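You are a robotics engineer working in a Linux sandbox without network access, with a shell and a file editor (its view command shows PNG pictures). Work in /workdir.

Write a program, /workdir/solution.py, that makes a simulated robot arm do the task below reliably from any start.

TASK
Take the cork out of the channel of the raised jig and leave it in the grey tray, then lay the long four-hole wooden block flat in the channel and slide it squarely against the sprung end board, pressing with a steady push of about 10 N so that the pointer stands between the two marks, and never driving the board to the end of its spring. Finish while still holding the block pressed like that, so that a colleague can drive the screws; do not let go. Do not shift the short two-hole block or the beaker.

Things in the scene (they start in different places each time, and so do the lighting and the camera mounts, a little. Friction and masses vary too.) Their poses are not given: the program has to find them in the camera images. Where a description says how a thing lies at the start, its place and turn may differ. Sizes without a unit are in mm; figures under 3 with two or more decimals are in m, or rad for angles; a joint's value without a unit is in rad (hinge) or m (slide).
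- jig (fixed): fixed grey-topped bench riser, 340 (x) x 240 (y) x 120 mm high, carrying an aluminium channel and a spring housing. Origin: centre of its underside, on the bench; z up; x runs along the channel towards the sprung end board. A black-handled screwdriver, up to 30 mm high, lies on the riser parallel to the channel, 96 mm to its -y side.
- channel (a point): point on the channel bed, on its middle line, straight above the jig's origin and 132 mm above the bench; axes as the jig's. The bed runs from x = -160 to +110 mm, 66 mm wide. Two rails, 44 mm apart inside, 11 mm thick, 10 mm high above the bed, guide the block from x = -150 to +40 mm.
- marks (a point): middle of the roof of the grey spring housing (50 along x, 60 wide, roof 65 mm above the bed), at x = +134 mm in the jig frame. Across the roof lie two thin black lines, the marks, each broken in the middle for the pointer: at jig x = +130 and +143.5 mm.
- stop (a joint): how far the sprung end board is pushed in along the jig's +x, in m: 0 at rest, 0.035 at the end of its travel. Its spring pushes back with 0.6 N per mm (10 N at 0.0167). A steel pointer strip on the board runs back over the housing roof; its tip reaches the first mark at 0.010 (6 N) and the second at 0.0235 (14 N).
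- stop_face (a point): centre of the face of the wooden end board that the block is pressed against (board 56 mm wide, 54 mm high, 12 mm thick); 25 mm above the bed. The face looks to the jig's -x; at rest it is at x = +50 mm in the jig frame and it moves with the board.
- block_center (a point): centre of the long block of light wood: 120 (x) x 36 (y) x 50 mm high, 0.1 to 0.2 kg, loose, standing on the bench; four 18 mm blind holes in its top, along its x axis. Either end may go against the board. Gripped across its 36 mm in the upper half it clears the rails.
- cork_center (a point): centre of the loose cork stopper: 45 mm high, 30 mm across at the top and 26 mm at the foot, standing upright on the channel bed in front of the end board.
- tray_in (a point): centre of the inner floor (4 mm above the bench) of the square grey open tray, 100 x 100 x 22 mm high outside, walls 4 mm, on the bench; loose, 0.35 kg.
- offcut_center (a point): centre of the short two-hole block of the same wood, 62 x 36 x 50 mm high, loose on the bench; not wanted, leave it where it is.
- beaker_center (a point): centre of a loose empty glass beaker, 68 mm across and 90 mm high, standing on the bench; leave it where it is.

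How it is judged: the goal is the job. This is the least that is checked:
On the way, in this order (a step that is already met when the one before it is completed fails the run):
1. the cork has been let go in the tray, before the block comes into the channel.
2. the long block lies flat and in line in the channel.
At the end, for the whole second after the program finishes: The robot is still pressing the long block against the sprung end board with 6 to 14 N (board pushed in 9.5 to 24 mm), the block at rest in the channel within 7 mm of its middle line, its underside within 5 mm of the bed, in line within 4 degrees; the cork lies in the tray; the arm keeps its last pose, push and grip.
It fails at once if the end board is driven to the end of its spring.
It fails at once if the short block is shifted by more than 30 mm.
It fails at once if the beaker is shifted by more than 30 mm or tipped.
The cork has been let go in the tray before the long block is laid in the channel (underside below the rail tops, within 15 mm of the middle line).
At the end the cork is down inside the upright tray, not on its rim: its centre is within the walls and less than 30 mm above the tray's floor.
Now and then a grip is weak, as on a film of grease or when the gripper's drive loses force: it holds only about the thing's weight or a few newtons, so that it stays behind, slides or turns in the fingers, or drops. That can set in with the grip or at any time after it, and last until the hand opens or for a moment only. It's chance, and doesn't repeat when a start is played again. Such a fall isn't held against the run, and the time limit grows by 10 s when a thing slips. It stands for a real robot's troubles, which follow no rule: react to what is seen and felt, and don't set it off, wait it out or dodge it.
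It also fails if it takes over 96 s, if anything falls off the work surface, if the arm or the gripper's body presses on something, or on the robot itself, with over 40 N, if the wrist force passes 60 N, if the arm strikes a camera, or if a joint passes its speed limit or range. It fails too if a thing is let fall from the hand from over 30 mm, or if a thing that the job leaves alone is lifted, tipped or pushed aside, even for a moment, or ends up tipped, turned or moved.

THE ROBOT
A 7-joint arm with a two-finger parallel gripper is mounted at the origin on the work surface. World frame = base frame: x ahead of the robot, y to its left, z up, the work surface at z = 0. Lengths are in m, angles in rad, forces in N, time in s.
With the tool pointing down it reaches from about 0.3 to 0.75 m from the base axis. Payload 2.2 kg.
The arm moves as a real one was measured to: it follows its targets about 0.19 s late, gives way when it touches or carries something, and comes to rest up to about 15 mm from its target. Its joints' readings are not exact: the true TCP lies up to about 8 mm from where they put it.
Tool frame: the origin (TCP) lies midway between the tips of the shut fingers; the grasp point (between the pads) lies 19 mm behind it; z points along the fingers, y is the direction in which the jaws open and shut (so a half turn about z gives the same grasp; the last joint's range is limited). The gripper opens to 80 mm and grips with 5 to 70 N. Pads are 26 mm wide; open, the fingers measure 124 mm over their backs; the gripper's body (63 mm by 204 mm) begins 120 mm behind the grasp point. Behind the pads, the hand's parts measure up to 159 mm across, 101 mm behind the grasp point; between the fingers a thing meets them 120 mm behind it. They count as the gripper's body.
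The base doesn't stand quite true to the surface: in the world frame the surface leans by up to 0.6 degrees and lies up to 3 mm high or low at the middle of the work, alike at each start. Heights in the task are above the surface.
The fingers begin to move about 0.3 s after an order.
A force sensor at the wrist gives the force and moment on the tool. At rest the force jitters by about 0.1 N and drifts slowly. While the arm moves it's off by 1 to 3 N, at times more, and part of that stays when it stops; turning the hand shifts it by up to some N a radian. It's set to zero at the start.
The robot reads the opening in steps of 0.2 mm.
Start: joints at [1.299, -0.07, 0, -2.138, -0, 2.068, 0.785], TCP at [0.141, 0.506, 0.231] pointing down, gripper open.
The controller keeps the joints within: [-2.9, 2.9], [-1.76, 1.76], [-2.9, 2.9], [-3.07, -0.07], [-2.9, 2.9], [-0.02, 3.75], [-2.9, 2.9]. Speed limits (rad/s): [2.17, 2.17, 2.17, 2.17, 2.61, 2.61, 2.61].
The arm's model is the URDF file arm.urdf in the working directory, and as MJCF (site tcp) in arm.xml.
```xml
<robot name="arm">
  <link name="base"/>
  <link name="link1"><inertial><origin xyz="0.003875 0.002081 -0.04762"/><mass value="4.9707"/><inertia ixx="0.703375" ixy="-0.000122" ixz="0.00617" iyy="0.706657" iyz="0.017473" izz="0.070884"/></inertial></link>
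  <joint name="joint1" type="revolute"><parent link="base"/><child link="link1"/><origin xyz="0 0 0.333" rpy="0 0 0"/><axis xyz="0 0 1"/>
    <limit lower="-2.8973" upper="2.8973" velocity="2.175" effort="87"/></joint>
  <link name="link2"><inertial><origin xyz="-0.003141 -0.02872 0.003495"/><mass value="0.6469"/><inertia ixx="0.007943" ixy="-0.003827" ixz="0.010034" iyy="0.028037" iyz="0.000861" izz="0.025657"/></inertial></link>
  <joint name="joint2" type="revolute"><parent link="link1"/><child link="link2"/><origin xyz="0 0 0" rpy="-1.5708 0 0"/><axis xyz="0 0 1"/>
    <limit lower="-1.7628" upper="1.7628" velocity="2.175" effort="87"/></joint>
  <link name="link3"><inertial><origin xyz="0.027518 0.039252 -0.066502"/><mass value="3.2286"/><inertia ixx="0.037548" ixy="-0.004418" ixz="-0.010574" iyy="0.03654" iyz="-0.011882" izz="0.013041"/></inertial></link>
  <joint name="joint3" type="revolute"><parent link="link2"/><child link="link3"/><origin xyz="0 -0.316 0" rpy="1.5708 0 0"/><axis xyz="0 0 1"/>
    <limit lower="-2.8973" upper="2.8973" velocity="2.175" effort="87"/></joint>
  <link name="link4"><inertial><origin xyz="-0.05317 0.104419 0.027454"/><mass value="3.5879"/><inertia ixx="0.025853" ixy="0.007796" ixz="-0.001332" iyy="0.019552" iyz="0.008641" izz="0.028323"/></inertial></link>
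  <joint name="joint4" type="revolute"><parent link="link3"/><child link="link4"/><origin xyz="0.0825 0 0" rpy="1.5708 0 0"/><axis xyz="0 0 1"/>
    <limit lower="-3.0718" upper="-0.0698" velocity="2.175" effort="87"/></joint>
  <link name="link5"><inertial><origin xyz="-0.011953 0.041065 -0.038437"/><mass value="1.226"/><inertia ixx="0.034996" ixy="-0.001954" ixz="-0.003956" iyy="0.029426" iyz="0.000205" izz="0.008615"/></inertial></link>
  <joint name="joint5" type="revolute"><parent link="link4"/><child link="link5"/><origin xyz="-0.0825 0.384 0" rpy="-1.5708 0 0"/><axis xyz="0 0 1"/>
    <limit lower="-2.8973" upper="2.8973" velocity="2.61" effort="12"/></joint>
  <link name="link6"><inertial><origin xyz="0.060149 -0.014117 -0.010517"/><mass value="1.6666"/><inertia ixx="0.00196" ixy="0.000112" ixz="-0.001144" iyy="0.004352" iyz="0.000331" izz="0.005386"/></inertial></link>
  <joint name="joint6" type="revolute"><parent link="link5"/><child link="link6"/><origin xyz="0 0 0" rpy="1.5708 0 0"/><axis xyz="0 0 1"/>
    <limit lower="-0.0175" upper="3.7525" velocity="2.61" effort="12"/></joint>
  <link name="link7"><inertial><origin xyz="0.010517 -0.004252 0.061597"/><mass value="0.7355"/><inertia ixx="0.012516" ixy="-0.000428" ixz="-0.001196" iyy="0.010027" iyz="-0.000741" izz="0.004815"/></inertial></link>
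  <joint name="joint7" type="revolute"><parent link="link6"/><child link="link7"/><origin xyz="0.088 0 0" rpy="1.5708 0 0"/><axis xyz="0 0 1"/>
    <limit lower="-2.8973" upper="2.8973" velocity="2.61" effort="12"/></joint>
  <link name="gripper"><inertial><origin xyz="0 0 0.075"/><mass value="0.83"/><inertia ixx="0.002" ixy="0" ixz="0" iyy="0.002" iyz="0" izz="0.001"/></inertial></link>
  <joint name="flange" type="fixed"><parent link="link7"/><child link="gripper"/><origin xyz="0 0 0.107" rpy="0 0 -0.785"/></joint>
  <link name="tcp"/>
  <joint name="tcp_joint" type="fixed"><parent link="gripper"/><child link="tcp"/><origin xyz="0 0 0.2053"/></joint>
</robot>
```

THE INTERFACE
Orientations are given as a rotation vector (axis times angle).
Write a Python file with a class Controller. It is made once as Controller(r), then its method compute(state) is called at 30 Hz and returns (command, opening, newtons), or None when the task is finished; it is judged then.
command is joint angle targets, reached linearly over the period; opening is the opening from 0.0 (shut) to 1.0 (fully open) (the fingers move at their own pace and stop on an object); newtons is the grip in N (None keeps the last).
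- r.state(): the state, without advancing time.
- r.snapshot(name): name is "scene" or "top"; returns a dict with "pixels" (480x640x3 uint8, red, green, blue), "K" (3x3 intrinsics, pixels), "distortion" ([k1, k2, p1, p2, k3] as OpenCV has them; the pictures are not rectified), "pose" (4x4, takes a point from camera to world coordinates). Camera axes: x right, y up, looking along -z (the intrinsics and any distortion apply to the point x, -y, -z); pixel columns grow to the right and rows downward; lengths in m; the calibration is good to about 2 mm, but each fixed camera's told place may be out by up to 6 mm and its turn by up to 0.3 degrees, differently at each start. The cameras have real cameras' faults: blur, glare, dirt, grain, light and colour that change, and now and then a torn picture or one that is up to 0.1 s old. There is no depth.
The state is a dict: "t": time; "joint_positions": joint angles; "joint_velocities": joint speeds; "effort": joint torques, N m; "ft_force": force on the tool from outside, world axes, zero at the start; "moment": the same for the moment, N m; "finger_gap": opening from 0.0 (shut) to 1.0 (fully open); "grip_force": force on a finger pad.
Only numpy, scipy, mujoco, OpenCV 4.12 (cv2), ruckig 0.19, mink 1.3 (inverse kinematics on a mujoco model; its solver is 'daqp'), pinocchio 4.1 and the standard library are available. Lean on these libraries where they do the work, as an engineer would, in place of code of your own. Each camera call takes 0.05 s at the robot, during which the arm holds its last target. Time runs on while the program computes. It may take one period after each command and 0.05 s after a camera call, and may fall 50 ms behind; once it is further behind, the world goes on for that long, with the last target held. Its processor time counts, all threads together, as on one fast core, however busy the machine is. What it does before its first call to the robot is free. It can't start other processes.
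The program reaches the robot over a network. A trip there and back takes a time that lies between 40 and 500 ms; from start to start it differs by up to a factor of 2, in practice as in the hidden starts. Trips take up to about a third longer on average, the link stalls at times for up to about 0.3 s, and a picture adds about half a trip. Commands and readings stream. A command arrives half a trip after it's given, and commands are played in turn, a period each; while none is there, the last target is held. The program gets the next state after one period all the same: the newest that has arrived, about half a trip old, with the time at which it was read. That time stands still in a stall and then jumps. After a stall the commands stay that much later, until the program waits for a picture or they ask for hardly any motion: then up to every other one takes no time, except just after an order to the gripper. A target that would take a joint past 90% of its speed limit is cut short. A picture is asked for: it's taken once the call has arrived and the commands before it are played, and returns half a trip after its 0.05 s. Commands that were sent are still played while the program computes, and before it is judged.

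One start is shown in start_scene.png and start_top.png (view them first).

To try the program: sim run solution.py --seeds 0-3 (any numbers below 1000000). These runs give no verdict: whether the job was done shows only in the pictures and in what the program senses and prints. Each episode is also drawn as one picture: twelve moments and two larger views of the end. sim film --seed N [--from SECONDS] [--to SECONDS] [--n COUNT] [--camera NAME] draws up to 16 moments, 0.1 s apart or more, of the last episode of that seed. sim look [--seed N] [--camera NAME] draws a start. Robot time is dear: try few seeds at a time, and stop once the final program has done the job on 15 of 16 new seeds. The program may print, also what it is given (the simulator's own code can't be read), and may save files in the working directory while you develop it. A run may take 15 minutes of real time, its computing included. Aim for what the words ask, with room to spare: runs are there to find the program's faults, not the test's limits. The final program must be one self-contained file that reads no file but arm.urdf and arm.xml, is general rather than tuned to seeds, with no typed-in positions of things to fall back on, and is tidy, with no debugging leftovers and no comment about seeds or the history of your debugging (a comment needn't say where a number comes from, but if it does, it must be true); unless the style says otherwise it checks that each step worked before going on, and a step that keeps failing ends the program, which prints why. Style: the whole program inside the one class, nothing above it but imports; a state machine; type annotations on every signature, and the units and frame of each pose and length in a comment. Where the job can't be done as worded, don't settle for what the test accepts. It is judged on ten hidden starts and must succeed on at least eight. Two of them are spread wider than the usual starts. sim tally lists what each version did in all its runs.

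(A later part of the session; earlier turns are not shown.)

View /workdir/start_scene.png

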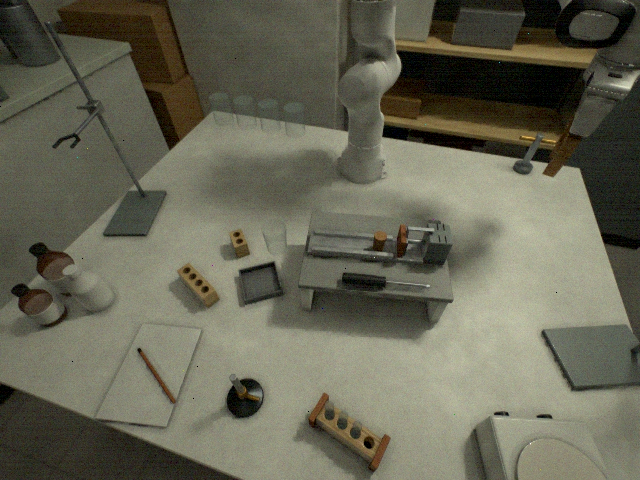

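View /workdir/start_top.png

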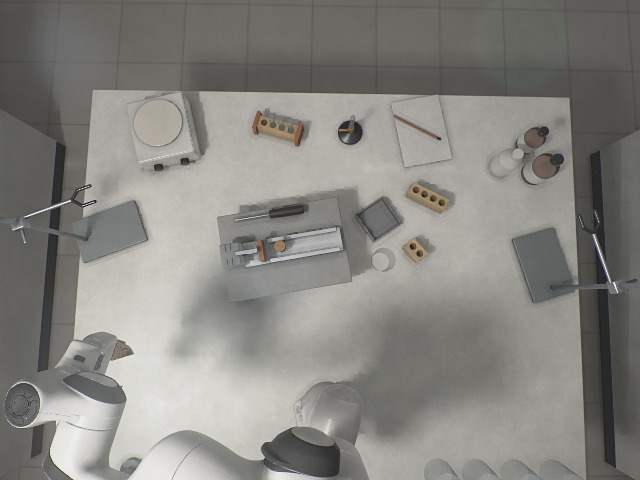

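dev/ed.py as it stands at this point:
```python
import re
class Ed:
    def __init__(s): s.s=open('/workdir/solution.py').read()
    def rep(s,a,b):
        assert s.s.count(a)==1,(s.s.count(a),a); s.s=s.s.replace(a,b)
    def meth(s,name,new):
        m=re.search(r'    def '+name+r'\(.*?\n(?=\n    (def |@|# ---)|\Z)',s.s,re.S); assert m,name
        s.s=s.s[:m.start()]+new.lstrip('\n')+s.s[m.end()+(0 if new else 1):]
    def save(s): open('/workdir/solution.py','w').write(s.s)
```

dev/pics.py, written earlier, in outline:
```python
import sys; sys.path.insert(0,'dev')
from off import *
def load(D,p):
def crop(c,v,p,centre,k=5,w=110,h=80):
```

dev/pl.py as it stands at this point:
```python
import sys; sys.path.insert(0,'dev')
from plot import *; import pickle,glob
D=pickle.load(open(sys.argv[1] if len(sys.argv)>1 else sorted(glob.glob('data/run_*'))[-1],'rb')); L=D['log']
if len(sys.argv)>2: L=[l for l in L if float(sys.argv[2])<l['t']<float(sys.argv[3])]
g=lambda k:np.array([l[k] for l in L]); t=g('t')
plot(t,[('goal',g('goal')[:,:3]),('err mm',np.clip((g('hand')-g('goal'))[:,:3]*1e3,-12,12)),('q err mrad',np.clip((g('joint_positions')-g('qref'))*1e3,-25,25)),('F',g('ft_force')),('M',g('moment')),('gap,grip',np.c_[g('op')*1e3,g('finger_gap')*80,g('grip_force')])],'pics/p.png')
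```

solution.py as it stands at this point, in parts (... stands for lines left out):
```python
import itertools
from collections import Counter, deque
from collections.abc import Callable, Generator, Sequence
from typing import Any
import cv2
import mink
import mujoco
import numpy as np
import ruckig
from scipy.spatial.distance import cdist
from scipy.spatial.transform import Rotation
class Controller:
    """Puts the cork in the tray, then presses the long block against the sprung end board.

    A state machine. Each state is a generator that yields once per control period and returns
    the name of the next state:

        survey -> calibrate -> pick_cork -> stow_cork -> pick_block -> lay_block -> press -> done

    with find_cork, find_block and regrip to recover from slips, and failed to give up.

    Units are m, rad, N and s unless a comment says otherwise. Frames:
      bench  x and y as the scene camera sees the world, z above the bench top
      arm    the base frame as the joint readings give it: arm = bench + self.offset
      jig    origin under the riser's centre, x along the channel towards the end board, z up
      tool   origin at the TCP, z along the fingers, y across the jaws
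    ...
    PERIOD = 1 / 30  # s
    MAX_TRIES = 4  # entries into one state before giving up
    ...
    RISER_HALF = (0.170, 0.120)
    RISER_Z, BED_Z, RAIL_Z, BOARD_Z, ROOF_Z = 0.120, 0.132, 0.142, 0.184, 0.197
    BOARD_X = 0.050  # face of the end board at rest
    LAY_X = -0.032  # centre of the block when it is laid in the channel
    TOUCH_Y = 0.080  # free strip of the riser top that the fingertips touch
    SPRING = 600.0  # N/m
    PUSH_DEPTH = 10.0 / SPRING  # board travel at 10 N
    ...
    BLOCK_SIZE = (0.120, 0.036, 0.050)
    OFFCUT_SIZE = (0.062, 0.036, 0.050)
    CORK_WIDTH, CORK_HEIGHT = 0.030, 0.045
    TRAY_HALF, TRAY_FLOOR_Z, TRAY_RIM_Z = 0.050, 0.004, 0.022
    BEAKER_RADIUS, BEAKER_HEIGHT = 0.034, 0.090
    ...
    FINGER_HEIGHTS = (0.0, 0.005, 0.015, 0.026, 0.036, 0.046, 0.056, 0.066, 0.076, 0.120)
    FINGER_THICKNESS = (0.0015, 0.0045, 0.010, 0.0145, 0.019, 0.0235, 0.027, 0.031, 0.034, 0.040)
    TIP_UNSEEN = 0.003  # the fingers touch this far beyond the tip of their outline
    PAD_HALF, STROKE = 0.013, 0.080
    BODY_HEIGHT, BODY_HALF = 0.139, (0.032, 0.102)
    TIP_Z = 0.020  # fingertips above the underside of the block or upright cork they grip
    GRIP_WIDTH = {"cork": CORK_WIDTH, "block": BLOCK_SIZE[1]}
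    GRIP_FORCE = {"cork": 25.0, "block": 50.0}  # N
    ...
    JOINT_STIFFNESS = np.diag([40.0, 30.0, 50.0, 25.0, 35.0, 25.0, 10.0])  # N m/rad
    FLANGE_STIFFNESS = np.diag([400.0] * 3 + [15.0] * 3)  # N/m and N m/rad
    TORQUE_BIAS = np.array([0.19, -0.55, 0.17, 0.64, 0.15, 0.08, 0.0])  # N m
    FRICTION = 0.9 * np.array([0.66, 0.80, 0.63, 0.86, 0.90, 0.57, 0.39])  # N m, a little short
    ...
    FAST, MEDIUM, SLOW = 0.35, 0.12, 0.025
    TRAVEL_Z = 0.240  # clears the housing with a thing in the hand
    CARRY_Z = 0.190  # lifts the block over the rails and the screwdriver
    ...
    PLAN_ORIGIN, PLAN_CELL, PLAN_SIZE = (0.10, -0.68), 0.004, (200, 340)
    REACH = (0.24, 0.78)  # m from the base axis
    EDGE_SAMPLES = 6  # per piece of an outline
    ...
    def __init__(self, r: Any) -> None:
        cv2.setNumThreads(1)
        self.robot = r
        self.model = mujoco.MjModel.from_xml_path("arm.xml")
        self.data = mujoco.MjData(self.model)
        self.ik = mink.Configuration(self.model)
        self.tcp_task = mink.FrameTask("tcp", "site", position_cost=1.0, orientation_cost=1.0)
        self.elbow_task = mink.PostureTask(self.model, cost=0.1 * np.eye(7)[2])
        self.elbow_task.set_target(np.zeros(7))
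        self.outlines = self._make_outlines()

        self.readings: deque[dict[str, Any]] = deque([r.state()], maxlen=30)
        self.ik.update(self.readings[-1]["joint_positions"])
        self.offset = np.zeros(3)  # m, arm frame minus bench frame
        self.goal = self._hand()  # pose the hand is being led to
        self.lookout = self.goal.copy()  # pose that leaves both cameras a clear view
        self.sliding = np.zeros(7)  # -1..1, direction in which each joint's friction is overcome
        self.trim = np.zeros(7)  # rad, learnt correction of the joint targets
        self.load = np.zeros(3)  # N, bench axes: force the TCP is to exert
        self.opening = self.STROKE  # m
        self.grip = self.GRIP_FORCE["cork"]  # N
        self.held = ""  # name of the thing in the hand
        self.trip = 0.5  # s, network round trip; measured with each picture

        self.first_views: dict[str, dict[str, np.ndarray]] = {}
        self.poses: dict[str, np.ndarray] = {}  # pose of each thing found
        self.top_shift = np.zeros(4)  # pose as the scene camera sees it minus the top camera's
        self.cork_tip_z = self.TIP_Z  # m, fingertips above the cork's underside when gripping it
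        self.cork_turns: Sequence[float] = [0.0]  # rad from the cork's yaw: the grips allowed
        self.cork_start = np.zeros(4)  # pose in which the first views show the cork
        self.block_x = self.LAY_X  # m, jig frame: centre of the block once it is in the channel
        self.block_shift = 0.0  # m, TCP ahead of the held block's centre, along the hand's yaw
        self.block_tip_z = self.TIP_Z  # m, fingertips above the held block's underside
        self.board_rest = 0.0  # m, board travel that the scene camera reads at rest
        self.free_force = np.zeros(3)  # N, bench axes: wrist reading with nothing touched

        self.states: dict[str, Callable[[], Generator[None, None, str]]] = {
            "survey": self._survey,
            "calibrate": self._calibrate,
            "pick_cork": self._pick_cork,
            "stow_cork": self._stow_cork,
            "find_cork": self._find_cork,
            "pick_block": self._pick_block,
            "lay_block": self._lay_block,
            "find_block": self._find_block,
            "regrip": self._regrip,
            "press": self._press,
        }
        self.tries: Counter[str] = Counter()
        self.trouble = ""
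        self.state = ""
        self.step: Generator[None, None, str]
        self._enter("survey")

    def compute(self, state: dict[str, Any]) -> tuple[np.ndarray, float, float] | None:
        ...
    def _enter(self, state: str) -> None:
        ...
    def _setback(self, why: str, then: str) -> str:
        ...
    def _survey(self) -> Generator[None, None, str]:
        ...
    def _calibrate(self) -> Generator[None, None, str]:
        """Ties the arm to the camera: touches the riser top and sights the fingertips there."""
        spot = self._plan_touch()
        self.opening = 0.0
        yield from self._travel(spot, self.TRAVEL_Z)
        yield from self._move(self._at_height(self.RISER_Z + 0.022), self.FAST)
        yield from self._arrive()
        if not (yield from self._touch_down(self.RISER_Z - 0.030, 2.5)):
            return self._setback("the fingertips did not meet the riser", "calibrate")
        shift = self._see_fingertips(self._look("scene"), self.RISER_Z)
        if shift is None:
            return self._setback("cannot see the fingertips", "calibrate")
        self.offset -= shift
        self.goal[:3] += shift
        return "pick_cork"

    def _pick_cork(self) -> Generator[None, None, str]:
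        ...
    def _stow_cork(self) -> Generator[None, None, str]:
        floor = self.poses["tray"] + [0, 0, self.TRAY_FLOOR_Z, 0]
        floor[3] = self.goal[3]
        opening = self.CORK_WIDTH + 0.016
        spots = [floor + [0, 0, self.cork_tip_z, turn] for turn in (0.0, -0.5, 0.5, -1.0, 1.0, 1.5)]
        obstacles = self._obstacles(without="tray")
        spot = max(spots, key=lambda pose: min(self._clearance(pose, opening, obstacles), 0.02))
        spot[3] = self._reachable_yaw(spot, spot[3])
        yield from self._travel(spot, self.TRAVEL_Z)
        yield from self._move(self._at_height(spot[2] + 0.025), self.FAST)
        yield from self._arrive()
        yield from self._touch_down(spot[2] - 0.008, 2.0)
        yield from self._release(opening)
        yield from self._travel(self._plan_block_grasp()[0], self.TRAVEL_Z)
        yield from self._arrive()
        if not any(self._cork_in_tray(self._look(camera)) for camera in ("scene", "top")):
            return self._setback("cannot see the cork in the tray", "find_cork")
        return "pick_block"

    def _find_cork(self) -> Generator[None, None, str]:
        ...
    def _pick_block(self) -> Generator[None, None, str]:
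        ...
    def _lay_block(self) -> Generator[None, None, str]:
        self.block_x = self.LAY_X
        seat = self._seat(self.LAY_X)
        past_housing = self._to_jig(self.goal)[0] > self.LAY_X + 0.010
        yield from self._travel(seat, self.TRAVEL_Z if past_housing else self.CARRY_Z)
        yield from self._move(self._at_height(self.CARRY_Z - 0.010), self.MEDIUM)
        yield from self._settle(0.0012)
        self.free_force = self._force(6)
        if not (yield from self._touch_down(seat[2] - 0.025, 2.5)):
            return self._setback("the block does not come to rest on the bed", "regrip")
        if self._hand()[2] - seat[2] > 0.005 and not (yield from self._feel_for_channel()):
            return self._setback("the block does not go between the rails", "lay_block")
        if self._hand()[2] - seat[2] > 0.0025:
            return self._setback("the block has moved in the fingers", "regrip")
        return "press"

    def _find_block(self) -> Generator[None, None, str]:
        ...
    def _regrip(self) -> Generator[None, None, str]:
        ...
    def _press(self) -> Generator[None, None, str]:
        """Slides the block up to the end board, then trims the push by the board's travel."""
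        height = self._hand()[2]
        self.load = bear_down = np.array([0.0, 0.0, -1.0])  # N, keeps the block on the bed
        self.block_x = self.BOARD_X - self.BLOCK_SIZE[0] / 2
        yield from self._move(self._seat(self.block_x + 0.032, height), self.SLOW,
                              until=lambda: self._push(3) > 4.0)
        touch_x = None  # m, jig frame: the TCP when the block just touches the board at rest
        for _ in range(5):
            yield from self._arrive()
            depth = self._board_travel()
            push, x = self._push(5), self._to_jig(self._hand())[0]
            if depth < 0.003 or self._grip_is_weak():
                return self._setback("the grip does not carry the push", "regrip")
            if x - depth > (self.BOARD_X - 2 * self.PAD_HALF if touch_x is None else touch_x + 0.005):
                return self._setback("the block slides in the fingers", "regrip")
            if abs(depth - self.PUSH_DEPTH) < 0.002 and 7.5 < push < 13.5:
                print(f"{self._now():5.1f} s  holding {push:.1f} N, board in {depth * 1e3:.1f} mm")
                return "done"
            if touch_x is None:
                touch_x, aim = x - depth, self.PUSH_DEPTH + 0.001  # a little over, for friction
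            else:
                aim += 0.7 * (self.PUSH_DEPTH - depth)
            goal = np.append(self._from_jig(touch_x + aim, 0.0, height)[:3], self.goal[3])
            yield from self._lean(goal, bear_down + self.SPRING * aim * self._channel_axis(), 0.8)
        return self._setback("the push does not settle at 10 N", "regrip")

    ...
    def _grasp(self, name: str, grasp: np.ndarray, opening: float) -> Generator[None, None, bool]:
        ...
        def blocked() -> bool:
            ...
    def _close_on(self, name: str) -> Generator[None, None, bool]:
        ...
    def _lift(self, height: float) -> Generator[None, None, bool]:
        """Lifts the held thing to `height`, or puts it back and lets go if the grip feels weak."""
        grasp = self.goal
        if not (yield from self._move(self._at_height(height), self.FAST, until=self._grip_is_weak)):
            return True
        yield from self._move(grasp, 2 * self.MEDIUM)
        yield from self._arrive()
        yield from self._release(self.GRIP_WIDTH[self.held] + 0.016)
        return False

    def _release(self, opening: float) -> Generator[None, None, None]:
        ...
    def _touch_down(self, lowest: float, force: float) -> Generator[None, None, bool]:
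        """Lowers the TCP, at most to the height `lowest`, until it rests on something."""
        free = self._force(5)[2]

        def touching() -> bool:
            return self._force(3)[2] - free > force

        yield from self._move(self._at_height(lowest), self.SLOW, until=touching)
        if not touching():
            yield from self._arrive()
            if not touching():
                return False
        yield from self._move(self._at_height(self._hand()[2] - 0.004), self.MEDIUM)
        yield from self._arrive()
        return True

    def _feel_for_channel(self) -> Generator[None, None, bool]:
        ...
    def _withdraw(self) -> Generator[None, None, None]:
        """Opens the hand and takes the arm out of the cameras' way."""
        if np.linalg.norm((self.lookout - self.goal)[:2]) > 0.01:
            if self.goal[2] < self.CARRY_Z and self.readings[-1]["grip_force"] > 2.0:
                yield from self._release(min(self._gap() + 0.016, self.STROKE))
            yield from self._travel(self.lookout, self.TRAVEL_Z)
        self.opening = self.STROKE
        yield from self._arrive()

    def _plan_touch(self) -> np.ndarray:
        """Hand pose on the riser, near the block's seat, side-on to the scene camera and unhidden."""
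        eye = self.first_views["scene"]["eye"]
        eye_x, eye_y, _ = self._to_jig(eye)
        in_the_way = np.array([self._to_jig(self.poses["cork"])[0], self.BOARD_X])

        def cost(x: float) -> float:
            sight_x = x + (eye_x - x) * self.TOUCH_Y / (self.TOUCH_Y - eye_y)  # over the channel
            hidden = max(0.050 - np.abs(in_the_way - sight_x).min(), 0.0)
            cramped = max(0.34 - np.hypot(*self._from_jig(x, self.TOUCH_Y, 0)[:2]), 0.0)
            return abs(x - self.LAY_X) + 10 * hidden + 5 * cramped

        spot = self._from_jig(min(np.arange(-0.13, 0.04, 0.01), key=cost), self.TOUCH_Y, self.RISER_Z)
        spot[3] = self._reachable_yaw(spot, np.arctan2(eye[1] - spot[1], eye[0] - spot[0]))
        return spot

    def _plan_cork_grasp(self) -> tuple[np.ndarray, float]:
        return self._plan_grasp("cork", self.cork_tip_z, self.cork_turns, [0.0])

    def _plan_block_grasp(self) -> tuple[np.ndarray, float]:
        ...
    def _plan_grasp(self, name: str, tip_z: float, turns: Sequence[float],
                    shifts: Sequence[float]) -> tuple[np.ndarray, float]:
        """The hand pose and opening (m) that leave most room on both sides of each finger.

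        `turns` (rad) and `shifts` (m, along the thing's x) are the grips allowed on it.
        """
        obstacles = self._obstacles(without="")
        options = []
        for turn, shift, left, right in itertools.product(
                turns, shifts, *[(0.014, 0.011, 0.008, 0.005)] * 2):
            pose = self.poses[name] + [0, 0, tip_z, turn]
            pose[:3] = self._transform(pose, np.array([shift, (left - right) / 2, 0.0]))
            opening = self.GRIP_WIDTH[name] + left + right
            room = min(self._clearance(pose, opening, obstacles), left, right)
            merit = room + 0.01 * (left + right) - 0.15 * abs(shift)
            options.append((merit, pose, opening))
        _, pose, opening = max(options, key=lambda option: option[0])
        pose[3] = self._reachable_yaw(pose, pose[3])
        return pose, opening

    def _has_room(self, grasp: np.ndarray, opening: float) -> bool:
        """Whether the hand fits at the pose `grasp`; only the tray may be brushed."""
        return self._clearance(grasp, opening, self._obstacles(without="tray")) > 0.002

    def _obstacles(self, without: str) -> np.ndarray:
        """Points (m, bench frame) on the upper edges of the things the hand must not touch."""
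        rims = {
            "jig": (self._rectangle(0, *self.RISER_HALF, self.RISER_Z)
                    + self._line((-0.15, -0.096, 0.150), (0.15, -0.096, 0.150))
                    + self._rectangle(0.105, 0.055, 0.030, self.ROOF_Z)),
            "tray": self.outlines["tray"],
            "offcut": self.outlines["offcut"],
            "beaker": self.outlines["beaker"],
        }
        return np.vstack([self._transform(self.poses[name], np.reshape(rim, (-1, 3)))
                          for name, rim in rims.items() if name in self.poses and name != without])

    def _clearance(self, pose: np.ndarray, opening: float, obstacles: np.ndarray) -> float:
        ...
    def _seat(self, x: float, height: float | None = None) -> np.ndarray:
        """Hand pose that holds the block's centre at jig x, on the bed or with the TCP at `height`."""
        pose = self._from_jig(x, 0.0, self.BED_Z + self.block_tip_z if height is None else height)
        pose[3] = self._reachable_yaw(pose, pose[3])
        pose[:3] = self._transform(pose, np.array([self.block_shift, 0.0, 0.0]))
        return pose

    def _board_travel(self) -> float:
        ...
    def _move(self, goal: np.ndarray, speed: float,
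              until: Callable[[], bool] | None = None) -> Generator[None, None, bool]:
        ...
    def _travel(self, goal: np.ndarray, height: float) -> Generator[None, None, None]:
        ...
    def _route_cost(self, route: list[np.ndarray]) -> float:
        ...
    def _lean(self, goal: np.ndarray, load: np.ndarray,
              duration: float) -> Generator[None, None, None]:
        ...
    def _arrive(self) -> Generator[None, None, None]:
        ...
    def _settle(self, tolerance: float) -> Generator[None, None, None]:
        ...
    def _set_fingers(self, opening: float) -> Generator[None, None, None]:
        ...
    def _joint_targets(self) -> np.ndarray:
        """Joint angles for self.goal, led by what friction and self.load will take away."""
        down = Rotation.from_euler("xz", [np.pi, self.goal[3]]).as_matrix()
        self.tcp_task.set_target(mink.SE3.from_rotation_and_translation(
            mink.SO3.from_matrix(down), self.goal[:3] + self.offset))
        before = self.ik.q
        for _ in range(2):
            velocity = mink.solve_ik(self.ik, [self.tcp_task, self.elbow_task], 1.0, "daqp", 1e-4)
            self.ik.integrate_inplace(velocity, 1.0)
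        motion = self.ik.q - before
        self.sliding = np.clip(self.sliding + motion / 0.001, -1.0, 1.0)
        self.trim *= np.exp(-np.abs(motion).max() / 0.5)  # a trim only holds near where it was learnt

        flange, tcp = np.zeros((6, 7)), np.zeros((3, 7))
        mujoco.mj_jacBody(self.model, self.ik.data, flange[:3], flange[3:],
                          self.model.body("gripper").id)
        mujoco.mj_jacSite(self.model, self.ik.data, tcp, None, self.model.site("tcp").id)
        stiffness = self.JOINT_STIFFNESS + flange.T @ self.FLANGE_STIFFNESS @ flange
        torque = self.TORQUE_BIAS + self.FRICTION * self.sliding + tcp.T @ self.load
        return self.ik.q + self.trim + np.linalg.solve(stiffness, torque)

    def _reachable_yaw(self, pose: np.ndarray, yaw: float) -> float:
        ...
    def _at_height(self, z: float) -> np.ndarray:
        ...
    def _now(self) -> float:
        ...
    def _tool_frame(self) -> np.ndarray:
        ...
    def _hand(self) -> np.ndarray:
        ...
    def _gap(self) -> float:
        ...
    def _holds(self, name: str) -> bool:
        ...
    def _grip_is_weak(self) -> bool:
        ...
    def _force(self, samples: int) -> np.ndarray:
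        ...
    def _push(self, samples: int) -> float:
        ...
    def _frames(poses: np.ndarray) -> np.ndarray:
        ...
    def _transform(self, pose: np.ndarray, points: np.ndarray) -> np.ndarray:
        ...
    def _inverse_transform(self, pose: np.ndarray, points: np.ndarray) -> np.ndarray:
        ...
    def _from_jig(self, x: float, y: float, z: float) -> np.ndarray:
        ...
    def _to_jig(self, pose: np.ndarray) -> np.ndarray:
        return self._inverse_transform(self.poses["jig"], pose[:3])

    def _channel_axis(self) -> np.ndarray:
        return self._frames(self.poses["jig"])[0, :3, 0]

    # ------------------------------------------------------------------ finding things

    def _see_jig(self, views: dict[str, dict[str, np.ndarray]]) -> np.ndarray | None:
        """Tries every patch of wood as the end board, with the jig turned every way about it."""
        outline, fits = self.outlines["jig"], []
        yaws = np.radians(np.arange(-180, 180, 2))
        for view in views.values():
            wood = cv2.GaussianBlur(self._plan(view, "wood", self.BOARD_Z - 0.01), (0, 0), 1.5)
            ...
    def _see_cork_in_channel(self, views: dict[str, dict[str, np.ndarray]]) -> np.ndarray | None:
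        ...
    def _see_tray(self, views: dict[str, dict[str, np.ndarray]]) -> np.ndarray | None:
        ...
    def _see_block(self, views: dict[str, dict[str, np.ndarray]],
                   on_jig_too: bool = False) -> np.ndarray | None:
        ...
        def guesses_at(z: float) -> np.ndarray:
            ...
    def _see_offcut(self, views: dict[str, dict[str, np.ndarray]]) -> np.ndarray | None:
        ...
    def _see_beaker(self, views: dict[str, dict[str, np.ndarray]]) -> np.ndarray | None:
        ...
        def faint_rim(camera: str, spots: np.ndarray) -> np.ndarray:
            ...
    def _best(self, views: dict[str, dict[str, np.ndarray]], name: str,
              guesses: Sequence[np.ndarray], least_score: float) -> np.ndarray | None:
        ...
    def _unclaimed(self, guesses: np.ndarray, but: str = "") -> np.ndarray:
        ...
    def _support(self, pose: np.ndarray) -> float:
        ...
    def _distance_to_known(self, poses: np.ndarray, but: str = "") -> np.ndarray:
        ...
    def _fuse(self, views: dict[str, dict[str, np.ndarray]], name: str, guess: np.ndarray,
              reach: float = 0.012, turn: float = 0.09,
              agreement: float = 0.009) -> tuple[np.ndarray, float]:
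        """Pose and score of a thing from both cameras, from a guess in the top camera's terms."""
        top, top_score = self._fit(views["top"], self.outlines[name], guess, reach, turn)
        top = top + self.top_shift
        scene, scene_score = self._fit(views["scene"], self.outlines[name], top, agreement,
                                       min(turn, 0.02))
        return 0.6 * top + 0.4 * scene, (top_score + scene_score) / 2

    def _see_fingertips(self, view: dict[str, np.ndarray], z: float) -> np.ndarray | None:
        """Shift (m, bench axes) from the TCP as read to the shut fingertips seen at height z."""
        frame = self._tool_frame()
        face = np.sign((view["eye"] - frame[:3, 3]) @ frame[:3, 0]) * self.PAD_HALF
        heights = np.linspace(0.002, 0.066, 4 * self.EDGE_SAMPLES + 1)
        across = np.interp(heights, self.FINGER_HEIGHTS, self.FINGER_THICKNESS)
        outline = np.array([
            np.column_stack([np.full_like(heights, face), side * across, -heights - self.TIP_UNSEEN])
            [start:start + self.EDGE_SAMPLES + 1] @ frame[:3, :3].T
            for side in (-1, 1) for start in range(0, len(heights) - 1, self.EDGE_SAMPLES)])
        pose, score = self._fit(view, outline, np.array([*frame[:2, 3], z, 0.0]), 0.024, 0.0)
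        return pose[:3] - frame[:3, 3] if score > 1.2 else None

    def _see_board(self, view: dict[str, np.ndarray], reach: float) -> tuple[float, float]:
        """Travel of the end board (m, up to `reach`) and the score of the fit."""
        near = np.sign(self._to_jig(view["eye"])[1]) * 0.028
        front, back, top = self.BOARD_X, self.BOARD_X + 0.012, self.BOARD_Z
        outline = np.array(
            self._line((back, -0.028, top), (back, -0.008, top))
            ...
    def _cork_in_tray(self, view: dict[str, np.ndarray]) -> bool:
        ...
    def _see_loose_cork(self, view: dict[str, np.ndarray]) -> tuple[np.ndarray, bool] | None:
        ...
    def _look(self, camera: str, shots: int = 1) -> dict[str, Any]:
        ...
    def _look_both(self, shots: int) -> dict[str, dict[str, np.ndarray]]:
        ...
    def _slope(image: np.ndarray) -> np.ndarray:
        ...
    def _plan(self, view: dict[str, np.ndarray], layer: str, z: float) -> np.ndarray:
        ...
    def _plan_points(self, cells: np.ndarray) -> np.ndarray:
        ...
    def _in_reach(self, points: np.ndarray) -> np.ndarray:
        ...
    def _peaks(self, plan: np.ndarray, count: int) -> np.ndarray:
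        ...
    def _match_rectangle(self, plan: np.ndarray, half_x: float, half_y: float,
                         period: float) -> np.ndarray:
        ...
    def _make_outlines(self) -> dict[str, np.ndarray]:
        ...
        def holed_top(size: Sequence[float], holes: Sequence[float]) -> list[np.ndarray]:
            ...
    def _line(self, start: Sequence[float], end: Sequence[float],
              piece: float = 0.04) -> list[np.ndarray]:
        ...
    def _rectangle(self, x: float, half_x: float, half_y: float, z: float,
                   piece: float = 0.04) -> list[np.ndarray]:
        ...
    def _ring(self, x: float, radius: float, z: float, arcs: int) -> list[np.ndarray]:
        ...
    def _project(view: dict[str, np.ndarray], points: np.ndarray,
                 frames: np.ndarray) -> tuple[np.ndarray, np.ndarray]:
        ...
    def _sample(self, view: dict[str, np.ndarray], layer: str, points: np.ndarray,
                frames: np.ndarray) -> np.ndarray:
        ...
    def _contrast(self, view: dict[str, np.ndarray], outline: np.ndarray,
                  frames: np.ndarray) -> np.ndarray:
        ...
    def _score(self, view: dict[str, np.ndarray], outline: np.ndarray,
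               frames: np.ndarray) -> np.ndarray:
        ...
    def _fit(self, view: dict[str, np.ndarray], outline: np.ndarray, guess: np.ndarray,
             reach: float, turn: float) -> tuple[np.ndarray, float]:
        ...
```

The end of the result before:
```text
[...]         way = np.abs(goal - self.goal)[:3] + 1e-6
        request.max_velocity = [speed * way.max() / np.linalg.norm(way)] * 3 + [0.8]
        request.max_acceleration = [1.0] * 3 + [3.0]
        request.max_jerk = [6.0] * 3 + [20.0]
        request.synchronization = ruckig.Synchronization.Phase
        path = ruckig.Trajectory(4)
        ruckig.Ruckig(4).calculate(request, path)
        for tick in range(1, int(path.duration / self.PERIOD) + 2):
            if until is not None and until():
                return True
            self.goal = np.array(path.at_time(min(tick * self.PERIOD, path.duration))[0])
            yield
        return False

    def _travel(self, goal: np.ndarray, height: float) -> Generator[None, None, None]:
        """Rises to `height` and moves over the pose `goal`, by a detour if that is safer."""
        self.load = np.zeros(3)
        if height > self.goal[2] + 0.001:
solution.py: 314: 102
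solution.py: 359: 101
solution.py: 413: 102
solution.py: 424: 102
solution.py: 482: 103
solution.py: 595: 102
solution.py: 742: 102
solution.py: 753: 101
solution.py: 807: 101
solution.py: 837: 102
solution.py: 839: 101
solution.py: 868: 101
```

```bash
cd /workdir; python - <<'E'
import sys; sys.path.insert(0,'dev')
from ed import Ed
e=Ed()
e.rep("if self._hand()[2] - seat[2] > 0.0025:","if abs(self._hand()[2] - seat[2]) > 0.0025:")
e.rep("""        if not (yield from self._touch_down(self.RISER_Z - 0.030, 2.5)):
""","""        touched = yield from self._touch_down(self.RISER_Z - 0.030, 2.5)
        if not touched or abs(self._hand()[2] - self.RISER_Z) > 0.014:
""")
e.rep("def _obstacles(self, without: str)","def _obstacles(self, *without: str)")
e.rep("""            "offcut": self.outlines["offcut"],
""","""            "block": self.outlines["block"],
            "offcut": self.outlines["offcut"],
""")
e.rep("""                          for name, rim in rims.items() if name in self.poses and name != without])""","""                          for name, rim in rims.items()
                          if name in self.poses and name not in without])""")
e.rep("""of the things the hand must not touch.""","""of all things but those named.""")
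e.rep('self._obstacles(without="")','self._obstacles(name)')
e.rep('obstacles = self._obstacles(without="tray")','obstacles = self._obstacles("tray")')
e.rep('''only the tray may be brushed."""
        return self._clearance(grasp, opening, self._obstacles(without="tray")) > 0.002''','''the tray and long block may be brushed."""
        return self._clearance(grasp, opening, self._obstacles("tray", "block")) > 0.002''')
e.rep("""        return 0.6 * top + 0.4 * scene,""","""        if scene_score < 1.2:  # hidden from the scene camera
            return top, top_score - 0.4
        return 0.6 * top + 0.4 * scene,""")
e.rep("""            if x - depth > (self.BOARD_X - 2 * self.PAD_HALF if touch_x is None else touch_x + 0.005):
""","""            furthest = self.BOARD_X - 2 * self.PAD_HALF if touch_x is None else touch_x + 0.005
            if x - depth > furthest:
""")
e.rep("""        grasp = self.goal
        if not (yield from self._move(self._at_height(height), self.FAST, until=self._grip_is_weak)):
""","""        grasp, raised = self.goal, self._at_height(height)
        if not (yield from self._move(raised, self.FAST, until=self._grip_is_weak)):
""")
e.rep("Hand pose on the riser, near the block's seat, side-on to the scene camera and unhidden.","Hand pose on the riser near the block's seat, in the scene camera's plain view.")
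e.rep("""        spot = self._from_jig(min(np.arange(-0.13, 0.04, 0.01), key=cost), self.TOUCH_Y, self.RISER_Z)
""","""        best_x = min(np.arange(-0.13, 0.04, 0.01), key=cost)
        spot = self._from_jig(best_x, self.TOUCH_Y, self.RISER_Z)
""")
e.rep("Hand pose that holds the block's centre at jig x, on the bed or with the TCP at `height`.","Hand pose with the block's centre at jig x (m), on the bed or the TCP at `height`.")
e.rep("  # a trim only holds near where it was learnt","  # it only holds where it was learnt")
e.rep("Opens the hand and takes the arm out of the cameras' way.","Lets go of anything pinched and takes the arm out of the cameras' way.")
e.rep("""        """+'"""Lowers the TCP, at most to the height `lowest`, until it rests on something."""','''        """Lowers the TCP until it meets `force` N, at most to `lowest` (m, bench frame)."""''')
e.s=e.s.replace("dict[str, dict[str, np.ndarray]]","dict[str, dict[str, Any]]").replace("view: dict[str, np.ndarray]","view: dict[str, Any]")
e.save()
E
awk 'length>100{print FNR": "$0}' solution.py
cat > dev/a6.py <<'E'
import sys; sys.path.insert(0,'dev')
from pics import *
for f in sorted(glob.glob('data/run_*')):
    D=pickle.load(open(f,'rb')); P=[p for p in D['pics'] if p['phase']=='find_block'][:2]
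    if not P: continue
    c,v=load(D,P[0]); _,v2=load(D,P[1]); c.lookout[:2]=.14,.5; c.poses.pop('block',None); fit=c._fit; sc=[]
    def spy(v,o,*a): r=fit(v,o,*a); sc.append(round(r[1],2)); return r
    c._fit=spy; print(f[-9:],c._see_block({'top':v,'scene':v2},True),list(zip(sc[::2],sc[1::2])))
E
python dev/a6.py; OMP_NUM_THREADS=1 python dev/off.py | cut -c1-18 | tr '\n' ' '
```

```text
747:         """Looks for the faint rim: roughly among the other things, then closely at the best spots."""
758:         near = cdist(spots[:, :2], np.vstack([between, self.poses["tray"]])[:, :2]).min(axis=1) < 0.2
814:             np.column_stack([np.full_like(heights, face), side * across, -heights - self.TIP_UNSEEN])
844:         rims = np.vstack([arc for z in (0.0, self.CORK_HEIGHT) for arc in self._ring(0, 0.021, z, 4)])
846:         cv2.fillConvexPoly(before, cv2.convexHull(np.column_stack([u[0], v[0]]).astype(np.int32)), 0)
875:             pictures.append(shot["pixels"].astype(np.float32) * (128 / float(shot["pixels"].mean())))
089759.pk None [(1.19, 0.96), (1.11, 0.84), (1.16, 0.94), (0.98, 0.88)]
382798.pk [ 0.368 -0.324  0.     1.509] [(2.58, 2.41), (1.32, 1.2), (1.01, 0.9), (1.38, 1.36)]
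848260.pk [0.471 0.156 0.132 1.468] [(1.01, 0.81), (1.15, 1.14), (1.07, 1.16), (0.96, 1.34), (2.78, 2.67), (2.8, 2.69), (2.8, 2.66), (2.43, 2.31), (2.43, 2.28), (2.42, 2.26)]
0 calibrate 1.02 [ 1 calibrate 1.08 [ 2 calibrate 0.98 [ 3 calibrate 1.02 [ 4 calibrate 1.02 [ 5 calibrate 1.05 [ 6 calibrate 1.09 [ 7 calibrate 1.15 [ 8 calibrate 1.07 [ 9 calibrate 1.03 [ 10 calibrate 0.98  11 calibrate 0.99  12 calibrate 1.08  13 calibrate 1.02  14 calibrate 1.03  15 calibrate 1.04  16 calibrate 1.02  17 calibrate 1.07  18 calibrate 1.09  19 calibrate 1.03
```

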